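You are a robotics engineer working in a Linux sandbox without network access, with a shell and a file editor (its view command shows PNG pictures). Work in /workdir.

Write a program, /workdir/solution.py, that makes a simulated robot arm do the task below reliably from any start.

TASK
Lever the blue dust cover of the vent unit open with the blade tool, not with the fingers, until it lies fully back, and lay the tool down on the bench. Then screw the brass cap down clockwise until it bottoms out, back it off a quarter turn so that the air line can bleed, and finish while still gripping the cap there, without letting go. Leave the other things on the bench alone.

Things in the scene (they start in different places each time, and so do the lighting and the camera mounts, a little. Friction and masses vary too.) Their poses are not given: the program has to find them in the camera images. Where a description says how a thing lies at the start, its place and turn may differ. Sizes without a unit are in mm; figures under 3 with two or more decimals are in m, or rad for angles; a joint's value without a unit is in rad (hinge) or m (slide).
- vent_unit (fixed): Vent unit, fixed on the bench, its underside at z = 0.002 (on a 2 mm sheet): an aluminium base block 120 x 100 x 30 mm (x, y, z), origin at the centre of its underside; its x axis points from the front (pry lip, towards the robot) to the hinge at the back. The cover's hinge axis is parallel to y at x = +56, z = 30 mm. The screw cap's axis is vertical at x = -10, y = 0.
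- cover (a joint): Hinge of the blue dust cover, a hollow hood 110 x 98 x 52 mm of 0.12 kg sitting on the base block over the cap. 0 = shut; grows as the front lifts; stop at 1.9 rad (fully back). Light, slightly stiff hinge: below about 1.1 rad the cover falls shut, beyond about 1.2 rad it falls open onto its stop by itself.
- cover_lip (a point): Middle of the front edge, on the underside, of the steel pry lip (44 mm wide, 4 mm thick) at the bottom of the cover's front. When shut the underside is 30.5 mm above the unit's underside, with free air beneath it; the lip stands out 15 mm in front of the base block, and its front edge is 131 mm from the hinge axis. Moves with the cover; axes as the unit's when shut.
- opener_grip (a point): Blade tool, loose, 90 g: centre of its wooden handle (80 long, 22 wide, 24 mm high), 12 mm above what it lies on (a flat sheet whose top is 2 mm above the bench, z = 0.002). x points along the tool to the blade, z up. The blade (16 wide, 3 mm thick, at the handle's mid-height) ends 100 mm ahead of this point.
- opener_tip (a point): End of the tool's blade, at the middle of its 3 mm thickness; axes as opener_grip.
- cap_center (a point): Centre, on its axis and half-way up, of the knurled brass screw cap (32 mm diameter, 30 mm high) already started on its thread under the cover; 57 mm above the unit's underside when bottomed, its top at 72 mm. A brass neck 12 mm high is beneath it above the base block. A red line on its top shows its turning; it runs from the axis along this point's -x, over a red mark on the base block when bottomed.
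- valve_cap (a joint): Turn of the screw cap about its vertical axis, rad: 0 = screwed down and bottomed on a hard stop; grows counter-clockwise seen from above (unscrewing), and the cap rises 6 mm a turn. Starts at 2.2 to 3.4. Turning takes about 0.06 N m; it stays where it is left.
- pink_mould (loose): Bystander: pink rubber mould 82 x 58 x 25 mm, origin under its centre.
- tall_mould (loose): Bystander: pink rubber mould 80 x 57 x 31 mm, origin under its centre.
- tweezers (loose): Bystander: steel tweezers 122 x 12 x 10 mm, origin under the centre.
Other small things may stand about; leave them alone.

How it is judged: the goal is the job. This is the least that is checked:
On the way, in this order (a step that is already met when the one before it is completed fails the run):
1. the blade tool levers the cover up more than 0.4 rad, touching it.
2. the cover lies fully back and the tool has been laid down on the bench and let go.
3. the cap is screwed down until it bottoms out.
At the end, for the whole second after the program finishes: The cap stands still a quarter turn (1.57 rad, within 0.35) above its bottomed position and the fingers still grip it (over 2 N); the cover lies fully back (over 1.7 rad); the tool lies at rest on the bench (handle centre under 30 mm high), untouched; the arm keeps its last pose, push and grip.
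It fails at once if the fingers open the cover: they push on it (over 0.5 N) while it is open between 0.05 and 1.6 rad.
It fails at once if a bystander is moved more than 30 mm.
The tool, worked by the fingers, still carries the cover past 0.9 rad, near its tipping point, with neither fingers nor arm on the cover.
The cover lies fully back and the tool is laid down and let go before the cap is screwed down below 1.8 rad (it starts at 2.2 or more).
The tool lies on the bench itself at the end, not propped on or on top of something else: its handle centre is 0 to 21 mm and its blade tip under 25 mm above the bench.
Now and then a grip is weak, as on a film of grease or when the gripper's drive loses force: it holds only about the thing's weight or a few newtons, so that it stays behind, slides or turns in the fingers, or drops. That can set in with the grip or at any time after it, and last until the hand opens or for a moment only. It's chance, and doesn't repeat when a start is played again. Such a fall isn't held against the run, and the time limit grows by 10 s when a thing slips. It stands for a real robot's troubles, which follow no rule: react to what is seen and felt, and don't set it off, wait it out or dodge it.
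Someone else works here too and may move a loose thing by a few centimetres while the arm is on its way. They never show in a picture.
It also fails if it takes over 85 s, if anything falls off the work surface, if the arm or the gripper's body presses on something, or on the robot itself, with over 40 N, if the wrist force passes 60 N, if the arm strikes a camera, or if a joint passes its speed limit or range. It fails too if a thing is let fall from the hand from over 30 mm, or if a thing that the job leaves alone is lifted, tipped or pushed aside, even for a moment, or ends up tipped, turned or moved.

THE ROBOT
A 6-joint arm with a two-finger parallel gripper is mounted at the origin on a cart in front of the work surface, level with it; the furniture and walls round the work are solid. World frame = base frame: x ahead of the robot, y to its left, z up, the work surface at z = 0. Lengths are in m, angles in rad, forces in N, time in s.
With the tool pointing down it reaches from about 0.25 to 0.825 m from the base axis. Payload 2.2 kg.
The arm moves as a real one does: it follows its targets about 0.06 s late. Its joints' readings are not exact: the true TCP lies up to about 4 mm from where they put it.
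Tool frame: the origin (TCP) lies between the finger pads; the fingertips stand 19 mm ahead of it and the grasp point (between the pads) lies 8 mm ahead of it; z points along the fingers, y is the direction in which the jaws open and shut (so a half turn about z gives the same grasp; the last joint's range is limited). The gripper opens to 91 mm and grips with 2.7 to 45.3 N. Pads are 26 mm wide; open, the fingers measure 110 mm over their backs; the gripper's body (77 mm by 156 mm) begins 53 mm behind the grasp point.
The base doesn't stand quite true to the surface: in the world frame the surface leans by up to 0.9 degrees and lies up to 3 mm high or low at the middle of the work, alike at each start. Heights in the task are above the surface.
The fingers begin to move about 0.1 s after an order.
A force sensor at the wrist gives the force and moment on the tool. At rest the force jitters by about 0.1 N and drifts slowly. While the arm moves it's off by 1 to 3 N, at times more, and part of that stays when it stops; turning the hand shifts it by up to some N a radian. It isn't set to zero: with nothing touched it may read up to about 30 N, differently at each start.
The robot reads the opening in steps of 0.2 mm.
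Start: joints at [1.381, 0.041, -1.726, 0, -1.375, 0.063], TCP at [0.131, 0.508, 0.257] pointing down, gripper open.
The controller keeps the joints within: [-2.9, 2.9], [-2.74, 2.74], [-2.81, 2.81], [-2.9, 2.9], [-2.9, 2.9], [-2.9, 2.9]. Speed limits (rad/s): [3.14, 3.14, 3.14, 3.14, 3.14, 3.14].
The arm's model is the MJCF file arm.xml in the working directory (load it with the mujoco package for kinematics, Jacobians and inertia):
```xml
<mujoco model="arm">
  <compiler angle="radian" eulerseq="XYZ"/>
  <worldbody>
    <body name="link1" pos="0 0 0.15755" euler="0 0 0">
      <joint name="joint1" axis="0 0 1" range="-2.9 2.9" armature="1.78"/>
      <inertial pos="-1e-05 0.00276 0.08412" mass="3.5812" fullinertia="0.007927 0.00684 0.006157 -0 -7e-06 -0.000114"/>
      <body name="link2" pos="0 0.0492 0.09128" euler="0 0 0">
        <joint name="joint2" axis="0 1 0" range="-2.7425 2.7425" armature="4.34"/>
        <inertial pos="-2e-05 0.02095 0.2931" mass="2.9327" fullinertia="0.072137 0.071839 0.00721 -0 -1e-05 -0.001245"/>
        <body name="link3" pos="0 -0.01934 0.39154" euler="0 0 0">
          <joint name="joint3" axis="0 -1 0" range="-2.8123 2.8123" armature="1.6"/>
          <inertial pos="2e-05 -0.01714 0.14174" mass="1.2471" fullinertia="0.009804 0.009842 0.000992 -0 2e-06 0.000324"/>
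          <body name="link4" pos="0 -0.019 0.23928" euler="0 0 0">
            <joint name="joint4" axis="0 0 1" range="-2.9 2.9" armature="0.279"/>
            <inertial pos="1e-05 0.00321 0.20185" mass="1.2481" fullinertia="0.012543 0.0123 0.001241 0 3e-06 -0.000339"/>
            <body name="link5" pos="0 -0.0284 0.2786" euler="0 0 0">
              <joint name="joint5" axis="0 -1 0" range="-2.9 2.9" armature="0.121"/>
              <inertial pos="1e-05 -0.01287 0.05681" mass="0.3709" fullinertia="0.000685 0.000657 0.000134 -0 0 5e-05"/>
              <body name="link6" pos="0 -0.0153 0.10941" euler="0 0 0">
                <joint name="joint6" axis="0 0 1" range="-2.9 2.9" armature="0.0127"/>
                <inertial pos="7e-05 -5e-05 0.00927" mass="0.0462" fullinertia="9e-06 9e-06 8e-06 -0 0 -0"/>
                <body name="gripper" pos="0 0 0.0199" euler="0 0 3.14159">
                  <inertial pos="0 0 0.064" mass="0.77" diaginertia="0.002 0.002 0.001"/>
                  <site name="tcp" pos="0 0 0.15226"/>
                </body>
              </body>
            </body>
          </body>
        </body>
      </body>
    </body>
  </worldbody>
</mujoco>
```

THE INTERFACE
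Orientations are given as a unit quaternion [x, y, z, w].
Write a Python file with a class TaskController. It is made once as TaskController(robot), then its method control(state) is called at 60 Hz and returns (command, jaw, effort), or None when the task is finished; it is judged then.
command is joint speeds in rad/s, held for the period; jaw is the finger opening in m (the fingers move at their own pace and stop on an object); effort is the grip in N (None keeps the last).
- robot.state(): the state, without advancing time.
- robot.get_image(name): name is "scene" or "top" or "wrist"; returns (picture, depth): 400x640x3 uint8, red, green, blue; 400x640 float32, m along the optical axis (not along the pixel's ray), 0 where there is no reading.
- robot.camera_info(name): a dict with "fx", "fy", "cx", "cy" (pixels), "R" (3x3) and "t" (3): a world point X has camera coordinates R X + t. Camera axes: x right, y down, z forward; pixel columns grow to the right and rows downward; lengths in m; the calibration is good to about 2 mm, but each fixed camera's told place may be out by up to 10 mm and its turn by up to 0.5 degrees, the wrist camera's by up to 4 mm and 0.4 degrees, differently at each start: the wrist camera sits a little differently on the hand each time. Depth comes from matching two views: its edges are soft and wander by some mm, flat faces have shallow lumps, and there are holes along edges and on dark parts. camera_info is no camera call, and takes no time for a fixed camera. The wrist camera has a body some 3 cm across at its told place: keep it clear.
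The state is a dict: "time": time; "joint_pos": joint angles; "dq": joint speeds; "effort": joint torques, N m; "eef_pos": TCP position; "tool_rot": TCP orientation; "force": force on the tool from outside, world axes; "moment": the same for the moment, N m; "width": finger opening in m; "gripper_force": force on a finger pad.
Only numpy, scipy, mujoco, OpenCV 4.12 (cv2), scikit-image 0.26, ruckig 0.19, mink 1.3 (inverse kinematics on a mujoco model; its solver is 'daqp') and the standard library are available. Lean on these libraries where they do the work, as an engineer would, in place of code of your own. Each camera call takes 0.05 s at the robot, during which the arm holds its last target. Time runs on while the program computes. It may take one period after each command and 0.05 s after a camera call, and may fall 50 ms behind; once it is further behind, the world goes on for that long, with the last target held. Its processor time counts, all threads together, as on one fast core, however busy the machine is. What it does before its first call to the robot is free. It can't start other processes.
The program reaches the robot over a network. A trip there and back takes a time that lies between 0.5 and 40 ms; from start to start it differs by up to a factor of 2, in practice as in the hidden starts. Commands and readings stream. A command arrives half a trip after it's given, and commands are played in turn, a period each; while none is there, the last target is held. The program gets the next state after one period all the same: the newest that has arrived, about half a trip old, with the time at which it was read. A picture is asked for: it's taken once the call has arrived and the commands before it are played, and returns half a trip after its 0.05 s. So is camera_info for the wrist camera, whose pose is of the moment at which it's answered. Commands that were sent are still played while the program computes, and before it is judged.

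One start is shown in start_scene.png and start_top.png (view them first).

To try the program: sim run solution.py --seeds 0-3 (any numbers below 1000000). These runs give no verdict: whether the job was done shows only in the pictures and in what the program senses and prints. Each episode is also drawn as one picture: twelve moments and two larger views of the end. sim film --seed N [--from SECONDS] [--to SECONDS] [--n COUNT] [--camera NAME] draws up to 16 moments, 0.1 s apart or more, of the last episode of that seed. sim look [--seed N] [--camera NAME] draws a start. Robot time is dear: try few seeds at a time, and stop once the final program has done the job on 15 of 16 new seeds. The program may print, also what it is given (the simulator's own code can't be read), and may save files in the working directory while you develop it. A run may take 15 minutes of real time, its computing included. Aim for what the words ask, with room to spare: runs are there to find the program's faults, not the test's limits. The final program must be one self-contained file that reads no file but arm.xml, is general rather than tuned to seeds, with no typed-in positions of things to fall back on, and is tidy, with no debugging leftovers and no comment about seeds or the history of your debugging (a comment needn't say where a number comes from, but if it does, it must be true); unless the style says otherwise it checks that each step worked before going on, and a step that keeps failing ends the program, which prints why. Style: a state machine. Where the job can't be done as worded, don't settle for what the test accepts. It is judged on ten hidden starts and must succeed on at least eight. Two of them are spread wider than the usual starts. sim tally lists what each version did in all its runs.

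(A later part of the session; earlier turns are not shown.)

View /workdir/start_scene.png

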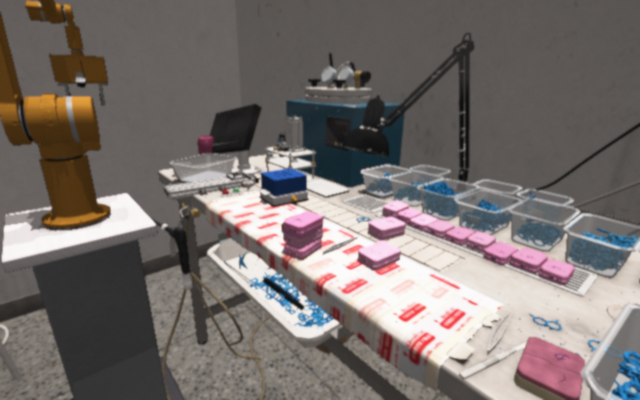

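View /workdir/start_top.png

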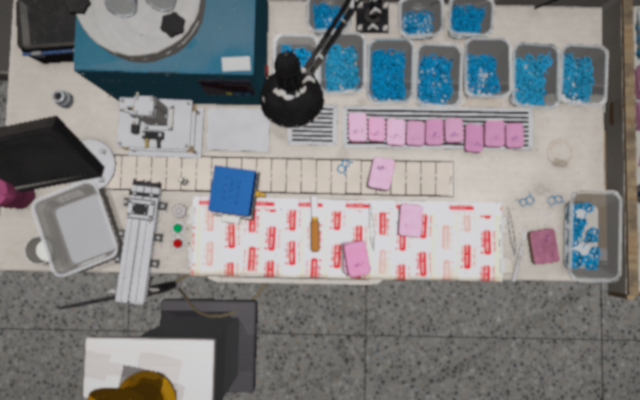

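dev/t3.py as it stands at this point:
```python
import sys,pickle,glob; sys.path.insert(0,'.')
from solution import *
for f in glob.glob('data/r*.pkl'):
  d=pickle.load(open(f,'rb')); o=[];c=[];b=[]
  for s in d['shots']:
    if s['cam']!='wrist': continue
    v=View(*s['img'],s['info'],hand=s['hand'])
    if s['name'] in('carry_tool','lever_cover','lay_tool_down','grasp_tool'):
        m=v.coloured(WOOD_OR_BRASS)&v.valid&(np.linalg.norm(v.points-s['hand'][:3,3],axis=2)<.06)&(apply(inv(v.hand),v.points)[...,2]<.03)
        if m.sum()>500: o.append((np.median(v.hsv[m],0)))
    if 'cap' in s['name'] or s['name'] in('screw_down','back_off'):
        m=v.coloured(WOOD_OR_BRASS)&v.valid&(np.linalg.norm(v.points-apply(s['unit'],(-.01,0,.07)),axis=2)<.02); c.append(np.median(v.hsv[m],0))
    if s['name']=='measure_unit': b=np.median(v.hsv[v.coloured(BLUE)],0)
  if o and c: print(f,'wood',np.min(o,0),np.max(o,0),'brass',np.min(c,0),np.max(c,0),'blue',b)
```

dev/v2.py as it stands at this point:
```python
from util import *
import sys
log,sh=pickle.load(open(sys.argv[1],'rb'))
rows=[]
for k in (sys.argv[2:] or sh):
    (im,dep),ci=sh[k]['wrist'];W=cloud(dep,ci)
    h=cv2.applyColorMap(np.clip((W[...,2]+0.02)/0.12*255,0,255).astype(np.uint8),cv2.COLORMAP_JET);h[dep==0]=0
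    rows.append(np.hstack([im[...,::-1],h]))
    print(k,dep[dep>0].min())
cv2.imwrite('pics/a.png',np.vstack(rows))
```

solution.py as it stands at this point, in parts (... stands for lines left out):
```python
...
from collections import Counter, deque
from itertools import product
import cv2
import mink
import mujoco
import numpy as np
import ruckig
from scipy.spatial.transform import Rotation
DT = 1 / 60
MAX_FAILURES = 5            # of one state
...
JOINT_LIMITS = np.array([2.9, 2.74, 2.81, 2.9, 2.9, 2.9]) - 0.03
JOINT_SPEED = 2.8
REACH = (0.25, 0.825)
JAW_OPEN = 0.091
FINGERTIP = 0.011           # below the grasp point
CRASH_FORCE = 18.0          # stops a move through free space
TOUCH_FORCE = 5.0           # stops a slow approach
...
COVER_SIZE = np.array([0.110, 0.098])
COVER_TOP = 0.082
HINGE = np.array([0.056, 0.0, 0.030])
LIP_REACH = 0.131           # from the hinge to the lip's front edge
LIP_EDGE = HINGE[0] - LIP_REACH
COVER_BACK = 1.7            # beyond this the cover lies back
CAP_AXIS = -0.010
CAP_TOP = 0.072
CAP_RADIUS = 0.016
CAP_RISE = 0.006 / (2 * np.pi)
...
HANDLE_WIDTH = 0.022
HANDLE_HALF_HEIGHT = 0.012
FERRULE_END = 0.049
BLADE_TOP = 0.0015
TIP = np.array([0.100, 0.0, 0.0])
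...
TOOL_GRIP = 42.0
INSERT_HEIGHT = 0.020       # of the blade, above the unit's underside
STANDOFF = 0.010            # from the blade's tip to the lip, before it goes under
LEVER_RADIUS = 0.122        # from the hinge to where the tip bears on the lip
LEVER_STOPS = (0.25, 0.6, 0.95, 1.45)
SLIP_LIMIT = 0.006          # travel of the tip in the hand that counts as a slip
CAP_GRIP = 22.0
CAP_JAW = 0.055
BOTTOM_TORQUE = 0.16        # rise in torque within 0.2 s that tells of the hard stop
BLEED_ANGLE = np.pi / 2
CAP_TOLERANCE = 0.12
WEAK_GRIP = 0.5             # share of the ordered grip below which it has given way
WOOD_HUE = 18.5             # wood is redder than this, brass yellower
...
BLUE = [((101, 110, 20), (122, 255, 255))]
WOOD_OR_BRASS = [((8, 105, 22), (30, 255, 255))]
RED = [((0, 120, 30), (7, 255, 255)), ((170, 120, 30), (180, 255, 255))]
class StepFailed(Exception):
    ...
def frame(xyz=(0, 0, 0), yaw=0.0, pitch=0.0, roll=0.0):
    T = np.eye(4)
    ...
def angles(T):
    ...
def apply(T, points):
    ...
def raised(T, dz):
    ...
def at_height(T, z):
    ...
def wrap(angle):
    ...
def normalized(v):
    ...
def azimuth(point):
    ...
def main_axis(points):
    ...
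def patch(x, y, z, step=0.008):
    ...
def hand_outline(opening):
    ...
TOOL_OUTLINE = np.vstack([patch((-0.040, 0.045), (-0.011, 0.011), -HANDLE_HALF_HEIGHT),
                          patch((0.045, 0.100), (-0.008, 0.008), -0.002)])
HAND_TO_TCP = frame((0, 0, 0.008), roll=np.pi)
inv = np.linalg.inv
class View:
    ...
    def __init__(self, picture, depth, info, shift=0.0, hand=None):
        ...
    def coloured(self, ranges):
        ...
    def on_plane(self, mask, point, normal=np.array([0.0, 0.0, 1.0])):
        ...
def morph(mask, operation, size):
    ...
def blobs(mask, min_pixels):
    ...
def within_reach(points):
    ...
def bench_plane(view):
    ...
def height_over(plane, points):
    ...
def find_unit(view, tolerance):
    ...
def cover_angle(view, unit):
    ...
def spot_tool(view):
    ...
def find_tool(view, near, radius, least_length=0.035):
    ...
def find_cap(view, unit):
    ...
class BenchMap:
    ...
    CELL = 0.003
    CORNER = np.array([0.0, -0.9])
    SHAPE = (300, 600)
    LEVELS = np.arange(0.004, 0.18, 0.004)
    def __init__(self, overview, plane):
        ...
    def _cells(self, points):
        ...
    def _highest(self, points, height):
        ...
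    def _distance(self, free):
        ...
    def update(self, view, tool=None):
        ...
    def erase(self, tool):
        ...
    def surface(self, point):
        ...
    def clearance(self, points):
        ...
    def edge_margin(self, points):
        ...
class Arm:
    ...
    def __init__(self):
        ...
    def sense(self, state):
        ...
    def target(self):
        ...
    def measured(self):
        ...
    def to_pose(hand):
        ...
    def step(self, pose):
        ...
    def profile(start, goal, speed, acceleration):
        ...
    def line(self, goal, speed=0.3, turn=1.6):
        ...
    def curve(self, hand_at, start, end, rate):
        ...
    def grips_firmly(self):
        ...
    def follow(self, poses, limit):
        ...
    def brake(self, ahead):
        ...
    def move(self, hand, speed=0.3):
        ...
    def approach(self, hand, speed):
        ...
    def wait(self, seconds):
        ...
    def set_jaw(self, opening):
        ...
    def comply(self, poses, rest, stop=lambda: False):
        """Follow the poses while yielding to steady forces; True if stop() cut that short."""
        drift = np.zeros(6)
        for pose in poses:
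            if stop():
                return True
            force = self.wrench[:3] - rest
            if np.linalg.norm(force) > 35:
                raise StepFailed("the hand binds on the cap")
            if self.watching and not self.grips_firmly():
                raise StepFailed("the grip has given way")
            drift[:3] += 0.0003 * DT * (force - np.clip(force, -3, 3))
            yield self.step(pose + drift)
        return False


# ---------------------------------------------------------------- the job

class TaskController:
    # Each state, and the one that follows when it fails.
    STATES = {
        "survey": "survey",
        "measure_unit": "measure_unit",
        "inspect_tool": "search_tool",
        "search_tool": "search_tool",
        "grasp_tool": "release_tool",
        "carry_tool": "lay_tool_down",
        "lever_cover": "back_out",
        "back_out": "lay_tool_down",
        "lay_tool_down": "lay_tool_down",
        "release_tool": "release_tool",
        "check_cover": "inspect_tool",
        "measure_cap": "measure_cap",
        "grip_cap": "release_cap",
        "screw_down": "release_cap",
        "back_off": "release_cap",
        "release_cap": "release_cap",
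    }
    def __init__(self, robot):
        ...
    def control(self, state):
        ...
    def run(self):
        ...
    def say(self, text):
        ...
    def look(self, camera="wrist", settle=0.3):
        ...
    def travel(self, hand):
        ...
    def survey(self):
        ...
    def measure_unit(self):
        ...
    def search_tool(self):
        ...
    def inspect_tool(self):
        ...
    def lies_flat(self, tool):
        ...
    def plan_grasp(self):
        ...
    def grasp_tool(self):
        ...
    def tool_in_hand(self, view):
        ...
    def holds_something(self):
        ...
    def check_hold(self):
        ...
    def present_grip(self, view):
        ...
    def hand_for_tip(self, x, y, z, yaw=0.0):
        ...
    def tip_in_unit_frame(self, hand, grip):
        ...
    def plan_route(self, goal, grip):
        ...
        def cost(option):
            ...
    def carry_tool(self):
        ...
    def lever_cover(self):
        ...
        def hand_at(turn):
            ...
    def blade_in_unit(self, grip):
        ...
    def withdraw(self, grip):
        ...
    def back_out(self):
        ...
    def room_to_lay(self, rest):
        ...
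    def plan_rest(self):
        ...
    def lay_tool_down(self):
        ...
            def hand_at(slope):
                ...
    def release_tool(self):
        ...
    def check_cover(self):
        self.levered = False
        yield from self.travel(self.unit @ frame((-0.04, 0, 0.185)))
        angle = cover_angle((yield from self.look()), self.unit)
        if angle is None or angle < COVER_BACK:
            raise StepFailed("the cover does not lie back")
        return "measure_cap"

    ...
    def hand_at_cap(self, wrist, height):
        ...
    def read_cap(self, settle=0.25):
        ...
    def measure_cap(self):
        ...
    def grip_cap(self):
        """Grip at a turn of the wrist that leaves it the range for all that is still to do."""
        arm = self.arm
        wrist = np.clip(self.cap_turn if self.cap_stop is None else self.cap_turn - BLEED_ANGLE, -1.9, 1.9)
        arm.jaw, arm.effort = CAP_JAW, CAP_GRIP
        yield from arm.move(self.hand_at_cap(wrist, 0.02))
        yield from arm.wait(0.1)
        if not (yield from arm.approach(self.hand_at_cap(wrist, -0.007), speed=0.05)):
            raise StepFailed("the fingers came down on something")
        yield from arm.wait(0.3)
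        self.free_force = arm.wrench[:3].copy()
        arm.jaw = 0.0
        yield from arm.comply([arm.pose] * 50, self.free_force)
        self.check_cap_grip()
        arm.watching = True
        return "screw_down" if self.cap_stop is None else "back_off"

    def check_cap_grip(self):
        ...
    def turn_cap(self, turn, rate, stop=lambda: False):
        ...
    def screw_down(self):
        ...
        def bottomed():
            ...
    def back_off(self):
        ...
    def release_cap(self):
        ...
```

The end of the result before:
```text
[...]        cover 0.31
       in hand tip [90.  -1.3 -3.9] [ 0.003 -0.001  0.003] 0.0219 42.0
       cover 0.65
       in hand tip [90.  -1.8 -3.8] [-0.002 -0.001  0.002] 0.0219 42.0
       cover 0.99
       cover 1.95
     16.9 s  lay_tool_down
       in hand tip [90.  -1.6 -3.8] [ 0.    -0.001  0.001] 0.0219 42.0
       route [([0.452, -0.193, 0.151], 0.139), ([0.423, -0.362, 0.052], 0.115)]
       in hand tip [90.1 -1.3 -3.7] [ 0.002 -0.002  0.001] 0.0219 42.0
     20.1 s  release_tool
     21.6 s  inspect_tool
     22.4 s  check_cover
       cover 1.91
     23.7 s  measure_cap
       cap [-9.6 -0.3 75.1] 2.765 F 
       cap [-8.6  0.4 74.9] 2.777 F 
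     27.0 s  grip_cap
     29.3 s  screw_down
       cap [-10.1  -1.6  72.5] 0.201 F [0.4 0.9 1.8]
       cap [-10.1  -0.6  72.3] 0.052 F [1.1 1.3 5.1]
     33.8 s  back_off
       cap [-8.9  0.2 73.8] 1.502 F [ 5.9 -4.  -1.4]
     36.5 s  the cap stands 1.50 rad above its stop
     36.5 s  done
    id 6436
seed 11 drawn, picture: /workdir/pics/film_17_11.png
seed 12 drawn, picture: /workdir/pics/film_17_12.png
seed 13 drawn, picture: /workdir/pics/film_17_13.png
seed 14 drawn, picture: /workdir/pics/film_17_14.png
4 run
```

```bash
cd /workdir; cat > dev/t4.py <<'E'
import sys,pickle,glob; sys.path.insert(0,'.')
from solution import *
rows=[]
for f in sorted(glob.glob('data/r*.pkl'))[:8]:
  d=pickle.load(open(f,'rb')); r=[]
  for s in [s for s in d['shots'] if s['name'] in('measure_cap','screw_down','back_off')][:5]:
    v=View(*s['img'],s['info'],hand=s['hand']); c,t=find_cap(v,s['unit']); p=s['info']['R']@c+s['info']['t']; u,w=int(p[0]/p[2]*s['info']['fx']+s['info']['cx']),int(p[1]/p[2]*s['info']['fx']+s['info']['cy'])
    im=s['img'][0][...,::-1].copy(); im[v.coloured(RED)]//=2; im[v.coloured(RED),1]=200; im[~v.valid]=(255,0,0)
    im=cv2.resize(im[w-50:w+50,u-50:u+50],None,fx=2.4,fy=2.4,interpolation=0); cv2.putText(im,'%s %.3f'%(f[6:10],t),(2,14),0,.5,(255,255,255)); r.append(im)
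  rows.append(np.hstack(r))
cv2.imwrite('pics/a.png',np.vstack(rows))
E
python dev/t4.py
cat > dev/inject.py <<'E'

_TC2=TaskController
class TaskController(_TC2):
    # id: (state, delay, kind, hidden)
    PLAN=PLANS
    def control(s,st):
        if not s.log: s.t0=None; s.on=False; s.over=False; s.p=s.PLAN.get('%04d'%(int(abs(st['force'][0])*1000)%10000))
        name,delay,kind,hidden=s.p
        if s.t0 is None and s.name==name: s.t0=st['time']+delay
        if s.t0 is not None and not s.over and not s.on and st['time']>=s.t0: s.on=True; s.w=st['width']; print('   >>> inject',s.p,st['time'])
        if s.on and (s.arm.jaw>0.01 or (kind in('drop','skid') and st['time']>s.t0+(0.35 if kind=='drop' else 0.7))): s.on=False; s.over=True; s.tend=st['time']
        if hidden and (s.on or (s.over and st['time']<s.tend+.35 and s.arm.jaw<.01)):
            st=dict(st)
            if st['width']>0.015: st['gripper_force']=s.arm.effort
            if kind=='skid': st['width']=s.w
        r=super().control(st)
        if r and s.on: r=(r[0],r[1],2.7) if kind=='weak' else (r[0],s.w+(0.012 if kind=='drop' else 0.002),r[2])
        return r
E
cat > dev/runi.sh <<'E'
cd /workdir; (cat solution.py dev/tail.py; echo "PLANS=$2"; cat dev/inject.py) > dev/dbgi.py; sim run dev/dbgi.py --seeds $1
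E
bash dev/runi.sh 11-14 "{'7797':('carry_tool',1.6,'weak',True),'3992':('lever_cover',2.3,'weak',False),'2435':('lever_cover',3.7,'drop',False),'6436':('lever_cover',3.4,'weak',True)}"
```

View /workdir/pics/a.png

```text
seed 11: ran (60.77 s, 0.57 s of it while the program computed)
  peaks (forces smoothed over 0.04 s; joint_speed as a share of its limit): {'wrist_N': 56.25, 'joint_speed': 0.55}
  printed:
      0.0 s  survey
      0.1 s  measure_unit
      2.6 s  inspect_tool
      3.9 s  grasp_tool
       unit [ 0.483 -0.235 -0.003] -0.41 tool [ 0.4037 -0.3522  0.0087] [-0.12  0.    0.  ] grasp [0.01  0.    0.005] [0.  0.  0.2] 0.048 room 0.011
       in hand tip [90.2 -2.4 -5.9] [-0.008  0.002 -0.199] 0.0237 40.0
      7.5 s  carry_tool
       route [([0.414, -0.353, 0.117], 0.108), ([0.323, -0.164, 0.117], 0.016)]
       in hand tip [90.3 -2.2 -5.9] [-0.006  0.002 -0.198] 0.0237 39.7
       >>> inject ('carry_tool', 1.6, 'weak', True) 9.1333
       in hand tip [90.3 -1.9 -7.6] [-0.001  0.001 -0.198] 0.0221 42.0
     11.3 s  lever_cover
       in hand tip [ 82.9  -1.7 -42. ] [-0.     0.363 -0.212] 0.0221 42.0
     13.4 s  lever_cover failed: the tool has slipped by 37 mm at its tip
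     13.4 s  back_out
       in hand tip [ 82.8  -1.9 -42.2] [-0.002  0.366 -0.213] 0.0221 42.0
     14.1 s  lay_tool_down
       in hand tip [ 81.9  -1.9 -44.8] [-0.002  0.394 -0.214] 0.0221 42.0
       route [([0.329, -0.167, 0.144], 0.022), ([0.398, -0.357, 0.144], 0.093)]
       in hand tip [ 81.9  -2.  -44.8] [-0.002  0.394 -0.214] 0.0221 42.0
     16.4 s  lay_tool_down failed: something lies where the tool was to go
     16.4 s  lay_tool_down
       in hand tip [ 81.9  -2.1 -44.7] [-0.003  0.393 -0.214] 0.0221 42.0
       route [([0.398, -0.357, 0.144], 0.093), ([0.489, -0.429, 0.083], 0.186)]
       in hand tip [ 81.8  -2.  -44.9] [-0.001  0.395 -0.216] 0.0221 42.0
     21.0 s  release_tool
     22.1 s  release_tool failed: the hand met something on its way
     22.1 s  release_tool
     22.9 s  release_tool failed: the hand met something on its way
     22.9 s  release_tool
     24.1 s  inspect_tool
     25.0 s  grasp_tool
       unit [ 0.483 -0.235 -0.003] -0.41 tool [ 0.4795 -0.4295  0.0081] [-0.11  0.    0.  ] grasp [0.01  0.    0.004] [0. 0. 0.] 0.048 room 0.03
       in hand tip [90.1 -1.5 -5.2] [0.003 0.006 0.001] 0.0219 42.0
     28.4 s  carry_tool
       route [([0.489, -0.431, 0.115], 0.185), ([0.323, -0.163, 0.115], 0.016)]
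       in hand tip [90.1 -1.6 -5.3] [0.001 0.006 0.002] 0.0219 42.0
       in hand tip [90.3 -1.8 -4.9] [ 0.001  0.004 -0.   ] 0.0219 42.0
     32.6 s  lever_cover
       in hand tip [90.1 -1.6 -5.3] [0.002 0.006 0.002] 0.0219 42.0
       cover 0.3
       in hand tip [90.2 -1.2 -4.9] [0.006 0.002 0.002] 0.0219 42.0
       cover 0.65
       in hand tip [90.1 -1.6 -5. ] [0.002 0.004 0.001] 0.0219 42.0
       cover 0.99
       cover 2.0
     38.9 s  lay_tool_down
       in hand tip [90.1 -1.7 -5.1] [0.002 0.005 0.001] 0.0219 42.0
       route [([0.439, -0.214, 0.151], 0.133), ([0.399, -0.37, 0.054], 0.098)]
       in hand tip [90.1 -1.6 -5.2] [0.001 0.006 0.001] 0.0219 42.0
     42.4 s  release_tool
     43.8 s  inspect_tool
     44.6 s  check_cover
       cover 1.91
     45.9 s  measure_cap
       cap [-8.9 -0.5 74.9] 3.333 F 
       cap [-5.7  1.  75. ] 3.324 F 
     49.2 s  grip_cap
     51.5 s  screw_down
       cap [-8.6  1.2 71.9] 0.211 F [-0.   2.7  3.1]
       cap [-9.   1.6 71.7] -0.026 F [0.7 2.8 3.9]
     56.6 s  back_off
       cap [-7.9  0.9 73.2] 1.558 F [ 5.1 -3.8 -3.2]
     59.3 s  the cap stands 1.56 rad above its stop
     59.3 s  done
    id 7797
seed 12: ran (57.18 s, 0.14 s of it while the program computed)
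  peaks (forces smoothed over 0.04 s; joint_speed as a share of its limit): {'wrist_N': 20.45, 'joint_speed': 0.53}
  printed:
      0.0 s  survey
      0.1 s  measure_unit
      2.5 s  inspect_tool
      4.0 s  grasp_tool
       unit [ 0.492 -0.183 -0.   ] -0.3 tool [ 0.4132 -0.3765  0.0111] [-0.21  0.    0.  ] grasp [0.01  0.    0.004] [0. 0. 0.] 0.048 room 0.025
       in hand tip [89.8 -0.4 -4.7] [-0.002  0.004  0.001] 0.0219 42.0
      7.5 s  carry_tool
       route [([0.423, -0.379, 0.057], 0.109), ([0.32, -0.159, 0.057], 0.003), ([0.325, -0.13, 0.057], 0.006)]
       in hand tip [89.8 -0.8 -4.6] [-0.006  0.004  0.001] 0.0219 42.0
       in hand tip [89.9 -0.2 -4.7] [0.001 0.005 0.001] 0.0219 42.0
     11.0 s  lever_cover
       in hand tip [89.8 -0.3 -4.6] [-0.     0.004  0.001] 0.0219 42.0
       cover 0.31
       >>> inject ('lever_cover', 2.3, 'weak', False) 13.3417
     13.5 s  lever_cover failed: the grip has given way
     13.5 s  back_out
       in hand tip [ 88.7  -0.2 -14.6] [0.001 0.112 0.001] 0.0221 2.7
     14.2 s  lay_tool_down
       in hand tip [ 88.5  -0.3 -17.7] [-0.     0.145  0.001] 0.0221 2.7
       route [([0.329, -0.132, 0.12], 0.009), ([0.423, -0.379, 0.12], 0.112)]
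       in hand tip [ 88.2  -0.5 -17.6] [-0.003  0.144  0.002] 0.0221 2.7
     19.6 s  release_tool
     21.0 s  inspect_tool
     21.8 s  grasp_tool
       unit [ 0.492 -0.183 -0.   ] -0.3 tool [ 0.4141 -0.3765  0.0111] [-0.21  0.    0.  ] grasp [0.01  0.    0.004] [0. 0. 0.] 0.048 room 0.025
       in hand tip [89.7 -0.3 -4.9] [-0.002  0.005  0.001] 0.0219 42.0
     25.2 s  carry_tool
       route [([0.424, -0.379, 0.077], 0.112), ([0.317, -0.206, 0.077], 0.003), ([0.325, -0.13, 0.077], 0.006)]
       in hand tip [89.7 -0.4 -4.9] [-0.002  0.004  0.002] 0.0219 42.0
       in hand tip [89.8 -0.1 -4.8] [0.001 0.004 0.   ] 0.0219 42.0
     29.0 s  lever_cover
       in hand tip [89.8 -0.  -4.8] [0.003 0.004 0.001] 0.0219 42.0
       cover 0.31
       in hand tip [89.8 -0.1 -4.9] [0.002 0.005 0.001] 0.0219 42.0
       cover 0.65
       in hand tip [89.8 -0.2 -4.6] [0.001 0.002 0.001] 0.0219 42.0
       cover 0.99
       cover 1.98
     35.4 s  lay_tool_down
       in hand tip [89.7 -0.4 -4.9] [-0.002  0.005  0.   ] 0.0219 42.0
       route [([0.446, -0.168, 0.154], 0.13), ([0.423, -0.379, 0.055], 0.112)]
       in hand tip [89.7 -0.5 -5. ] [-0.004  0.005  0.001] 0.0219 42.0
     38.8 s  release_tool
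     40.2 s  inspect_tool
     41.1 s  check_cover
       cover 1.91
     42.5 s  measure_cap
       cap [-9.7 -1.  75.1] 3.285 F 
       cap [-13.3   1.8  75.4] 3.289 F 
     45.8 s  grip_cap
     48.1 s  screw_down
       cap [-10.8  -5.   72.3] 0.203 F [0.3 5.4 2.1]
       cap [-11.9  -5.4  72.1] 0.01 F [0.6 5.5 0.9]
     53.1 s  back_off
       cap [-8.7 -0.1 73.6] 1.541 F [  5.6  -6.6 -14.2]
     55.8 s  the cap stands 1.54 rad above its stop
     55.8 s  done
    id 3992
seed 13: stopped at 64.59 s: the program stopped with an error, or used up its computing time (64.59 s, 0.1 s of it while the program computed)
  peaks (forces smoothed over 0.04 s; joint_speed as a share of its limit): {'wrist_N': 20.27, 'joint_speed': 0.53}; upsets: ['opener was moved 32 mm at 1.8 s']
  printed:
    Traceback (most recent call last):
      File "/workdir/dev/dbgi.py", line 1062, in control
        r=super().control(st)
      File "/workdir/dev/dbgi.py", line 1037, in control
        print('id',s.id); _pk.dump(dict(log=s.log,shots=s.shots,height=s.map.height if s.map else None),open(f'/workdir/data/r{s.id}.pkl','wb')); return None
                          ~~~~~~~~^^^^^^^^^^^^^^^^^^^^^^^^^^^^^^^^^^^^^^^^^^^^^^^^^^^^^^^^^^^^^^^^^^^^^^^^^^^^^^^^^^^^^^^^^^^^^^^^^^^^^^^^^^^^^^
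    OSError: [Errno 27] File too large
      0.0 s  survey
      0.1 s  measure_unit
      2.7 s  inspect_tool
      3.9 s  grasp_tool
       unit [ 0.524 -0.256 -0.   ] -0.24 tool [ 0.4255 -0.386   0.0109] [-0.27  0.    0.  ] grasp [0.01  0.    0.004] [0. 0. 0.] 0.048 room 0.021
       in hand tip [89.3 -2.5 -5. ] [0.002 0.002 0.001] 0.0219 42.0
      7.4 s  carry_tool
       route [([0.435, -0.389, 0.077], 0.128), ([0.352, -0.288, 0.077], 0.046), ([0.356, -0.212, 0.077], 0.04)]
       in hand tip [89.3 -2.5 -5.1] [0.002 0.002 0.002] 0.0219 42.0
       in hand tip [89.3 -2.5 -5. ] [0.002 0.001 0.002] 0.0219 42.0
     10.9 s  lever_cover
       in hand tip [89.3 -2.1 -5. ] [0.007 0.002 0.002] 0.0219 42.0
       cover 0.3
       in hand tip [89.3 -2.4 -5.1] [0.003 0.003 0.002] 0.0219 42.0
       cover 0.65
       >>> inject ('lever_cover', 3.7, 'drop', False) 14.5833
     14.8 s  lever_cover failed: the grip has given way
     14.8 s  back_out
     15.1 s  lay_tool_down
     15.4 s  the tool has dropped
     15.4 s  release_tool
     16.4 s  inspect_tool
     17.2 s  grasp_tool
       unit [ 0.524 -0.256 -0.   ] -0.24 tool [ 0.3843 -0.2081  0.0172] [-0.33 -0.16 -0.  ] grasp [0.01  0.    0.004] [0.   0.16 0.  ] 0.048 room 0.041
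       in hand tip [88.8 -0.8  9.6] [ 0.02  -0.156 -0.   ] 0.0219 41.5
     21.4 s  lay_tool_down
       in hand tip [88.5 -0.8  9.6] [ 0.021 -0.156 -0.   ] 0.0219 41.5
       route [([0.359, -0.203, 0.063], 0.043), ([0.352, -0.288, 0.063], 0.046), ([0.481, -0.419, 0.063], 0.168)]
       in hand tip [88.9 -0.8  9.6] [ 0.021 -0.156 -0.003] 0.0219 41.5
     26.0 s  release_tool
     27.4 s  inspect_tool
     28.3 s  check_cover
       cover 0.46
     29.7 s  check_cover failed: the cover does not lie back
     29.7 s  inspect_tool
     31.0 s  grasp_tool
       unit [ 0.524 -0.256 -0.   ] -0.24 tool [ 0.4702 -0.4195  0.0108] [-0.25  0.    0.  ] grasp [0.01  0.    0.004] [0. 0. 0.] 0.048 room 0.034
       in hand tip [88.8 -2.5 -5. ] [0.002 0.002 0.001] 0.0219 42.0
     34.5 s  carry_tool
       route [([0.48, -0.422, 0.077], 0.166), ([0.358, -0.269, 0.077], 0.051), ([0.356, -0.212, 0.077], 0.04)]
       in hand tip [88.8 -2.5 -5.1] [0.002 0.003 0.002] 0.0219 42.0
       in hand tip [88.8 -2.6 -4.9] [0.001 0.002 0.001] 0.0219 42.0
     38.1 s  lever_cover
       in hand tip [88.8 -2.4 -4.8] [0.003 0.001 0.002] 0.0219 42.0
       cover 0.31
       in hand tip [88.8 -2.6 -5. ] [0.001 0.003 0.002] 0.0219 42.0
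       cover 0.65
       in hand tip [88.8 -2.4 -5. ] [0.004 0.003 0.001] 0.0219 42.0
       cover 0.99
       cover 2.01
     44.4 s  lay_tool_down
       in hand tip [88.8 -2.4 -4.8] [0.003 0.001 0.001] 0.0219 42.0
       route [([0.479, -0.242, 0.154], 0.055), ([0.436, -0.389, 0.056], 0.128)]
       in hand tip [88.8 -2.7 -5. ] [-0.     0.003  0.001] 0.0219 42.0
     47.7 s  release_tool
     49.1 s  inspect_tool
     50.0 s  check_cover
       cover 1.91
     51.2 s  measure_cap
       cap [-10.6  -0.1  74.6] 3.3 F 
       cap [-9.9  4.8 74.9] 3.297 F 
     54.5 s  grip_cap
     56.8 s  screw_down
       cap [-13.5  -1.   71.9] 0.204 F [-2.7  3.4  3. ]
       cap [-14.4  -0.6  71.7] -0.02 F [-2.3  3.3  1.7]
     61.9 s  back_off
       cap [-8.3 -0.1 73.2] 1.554 F [-3.1  3.9  3.8]
     64.6 s  the cap stands 1.55 rad above its stop
     64.6 s  done
    id 2435
seed 14: ran (38.05 s, 0.17 s of it while the program computed)
  peaks (forces smoothed over 0.04 s; joint_speed as a share of its limit): {'wrist_N': 18.37, 'joint_speed': 0.53}
  printed:
      0.0 s  survey
      0.1 s  measure_unit
      2.6 s  inspect_tool
      4.0 s  grasp_tool
       unit [ 0.501 -0.195 -0.002] -0.01 tool [ 0.413  -0.3627  0.0087] [0.09 0.   0.  ] grasp [0.01  0.    0.004] [0. 0. 0.] 0.048 room 0.036
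       in hand tip [90.  -1.2 -3.8] [ 0.004 -0.002  0.001] 0.0219 42.0
      7.4 s  carry_tool
       route [([0.423, -0.362, 0.054], 0.112), ([0.326, -0.247, 0.054], 0.015), ([0.326, -0.192, 0.054], 0.013)]
       in hand tip [90.  -1.3 -3.7] [ 0.003 -0.003  0.002] 0.0219 42.0
       in hand tip [90.  -1.4 -3.7] [ 0.002 -0.002  0.002] 0.0219 42.0
     10.5 s  lever_cover
       in hand tip [90.  -1.3 -3.8] [ 0.003 -0.001  0.002] 0.0219 42.0
       cover 0.31
       in hand tip [89.9 -1.5 -4. ] [0.    0.001 0.003] 0.0219 42.0
       cover 0.65
       >>> inject ('lever_cover', 3.4, 'weak', True) 13.9583
       in hand tip [89.9 -1.5 -4. ] [0.001 0.001 0.002] 0.0221 42.0
       cover 0.99
       cover 1.98
     16.9 s  lay_tool_down
       in hand tip [89.9 -1.5 -4.1] [-0.     0.002  0.001] 0.0221 42.0
       route [([0.452, -0.193, 0.151], 0.139), ([0.438, -0.362, 0.052], 0.13)]
       in hand tip [89.9 -1.  -4.2] [0.007 0.003 0.001] 0.0221 42.0
     20.2 s  release_tool
     21.6 s  inspect_tool
     22.5 s  check_cover
       cover 1.91
     23.8 s  measure_cap
       cap [-10.5  -0.6  74.8] 2.755 F 
       cap [-8.5  0.3 75.1] 2.746 F 
     27.1 s  grip_cap
     29.4 s  screw_down
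       cap [-9.9 -1.1 72.5] 0.22 F [-5.3  2.3  5.5]
       cap [-10.4  -0.8  72.3] 0.001 F [-5.3  2.4  4.2]
     34.0 s  back_off
       cap [-8.8  0.2 73.8] 1.551 F [  6.6  -2.9 -11.4]
     36.7 s  the cap stands 1.55 rad above its stop
     36.7 s  done
    id 6436
seed 11 drawn, picture: /workdir/pics/film_21_11.png
seed 12 drawn, picture: /workdir/pics/film_21_12.png
seed 13 drawn, picture: /workdir/pics/film_21_13.png
seed 14 drawn, picture: /workdir/pics/film_21_14.png
4 run
```

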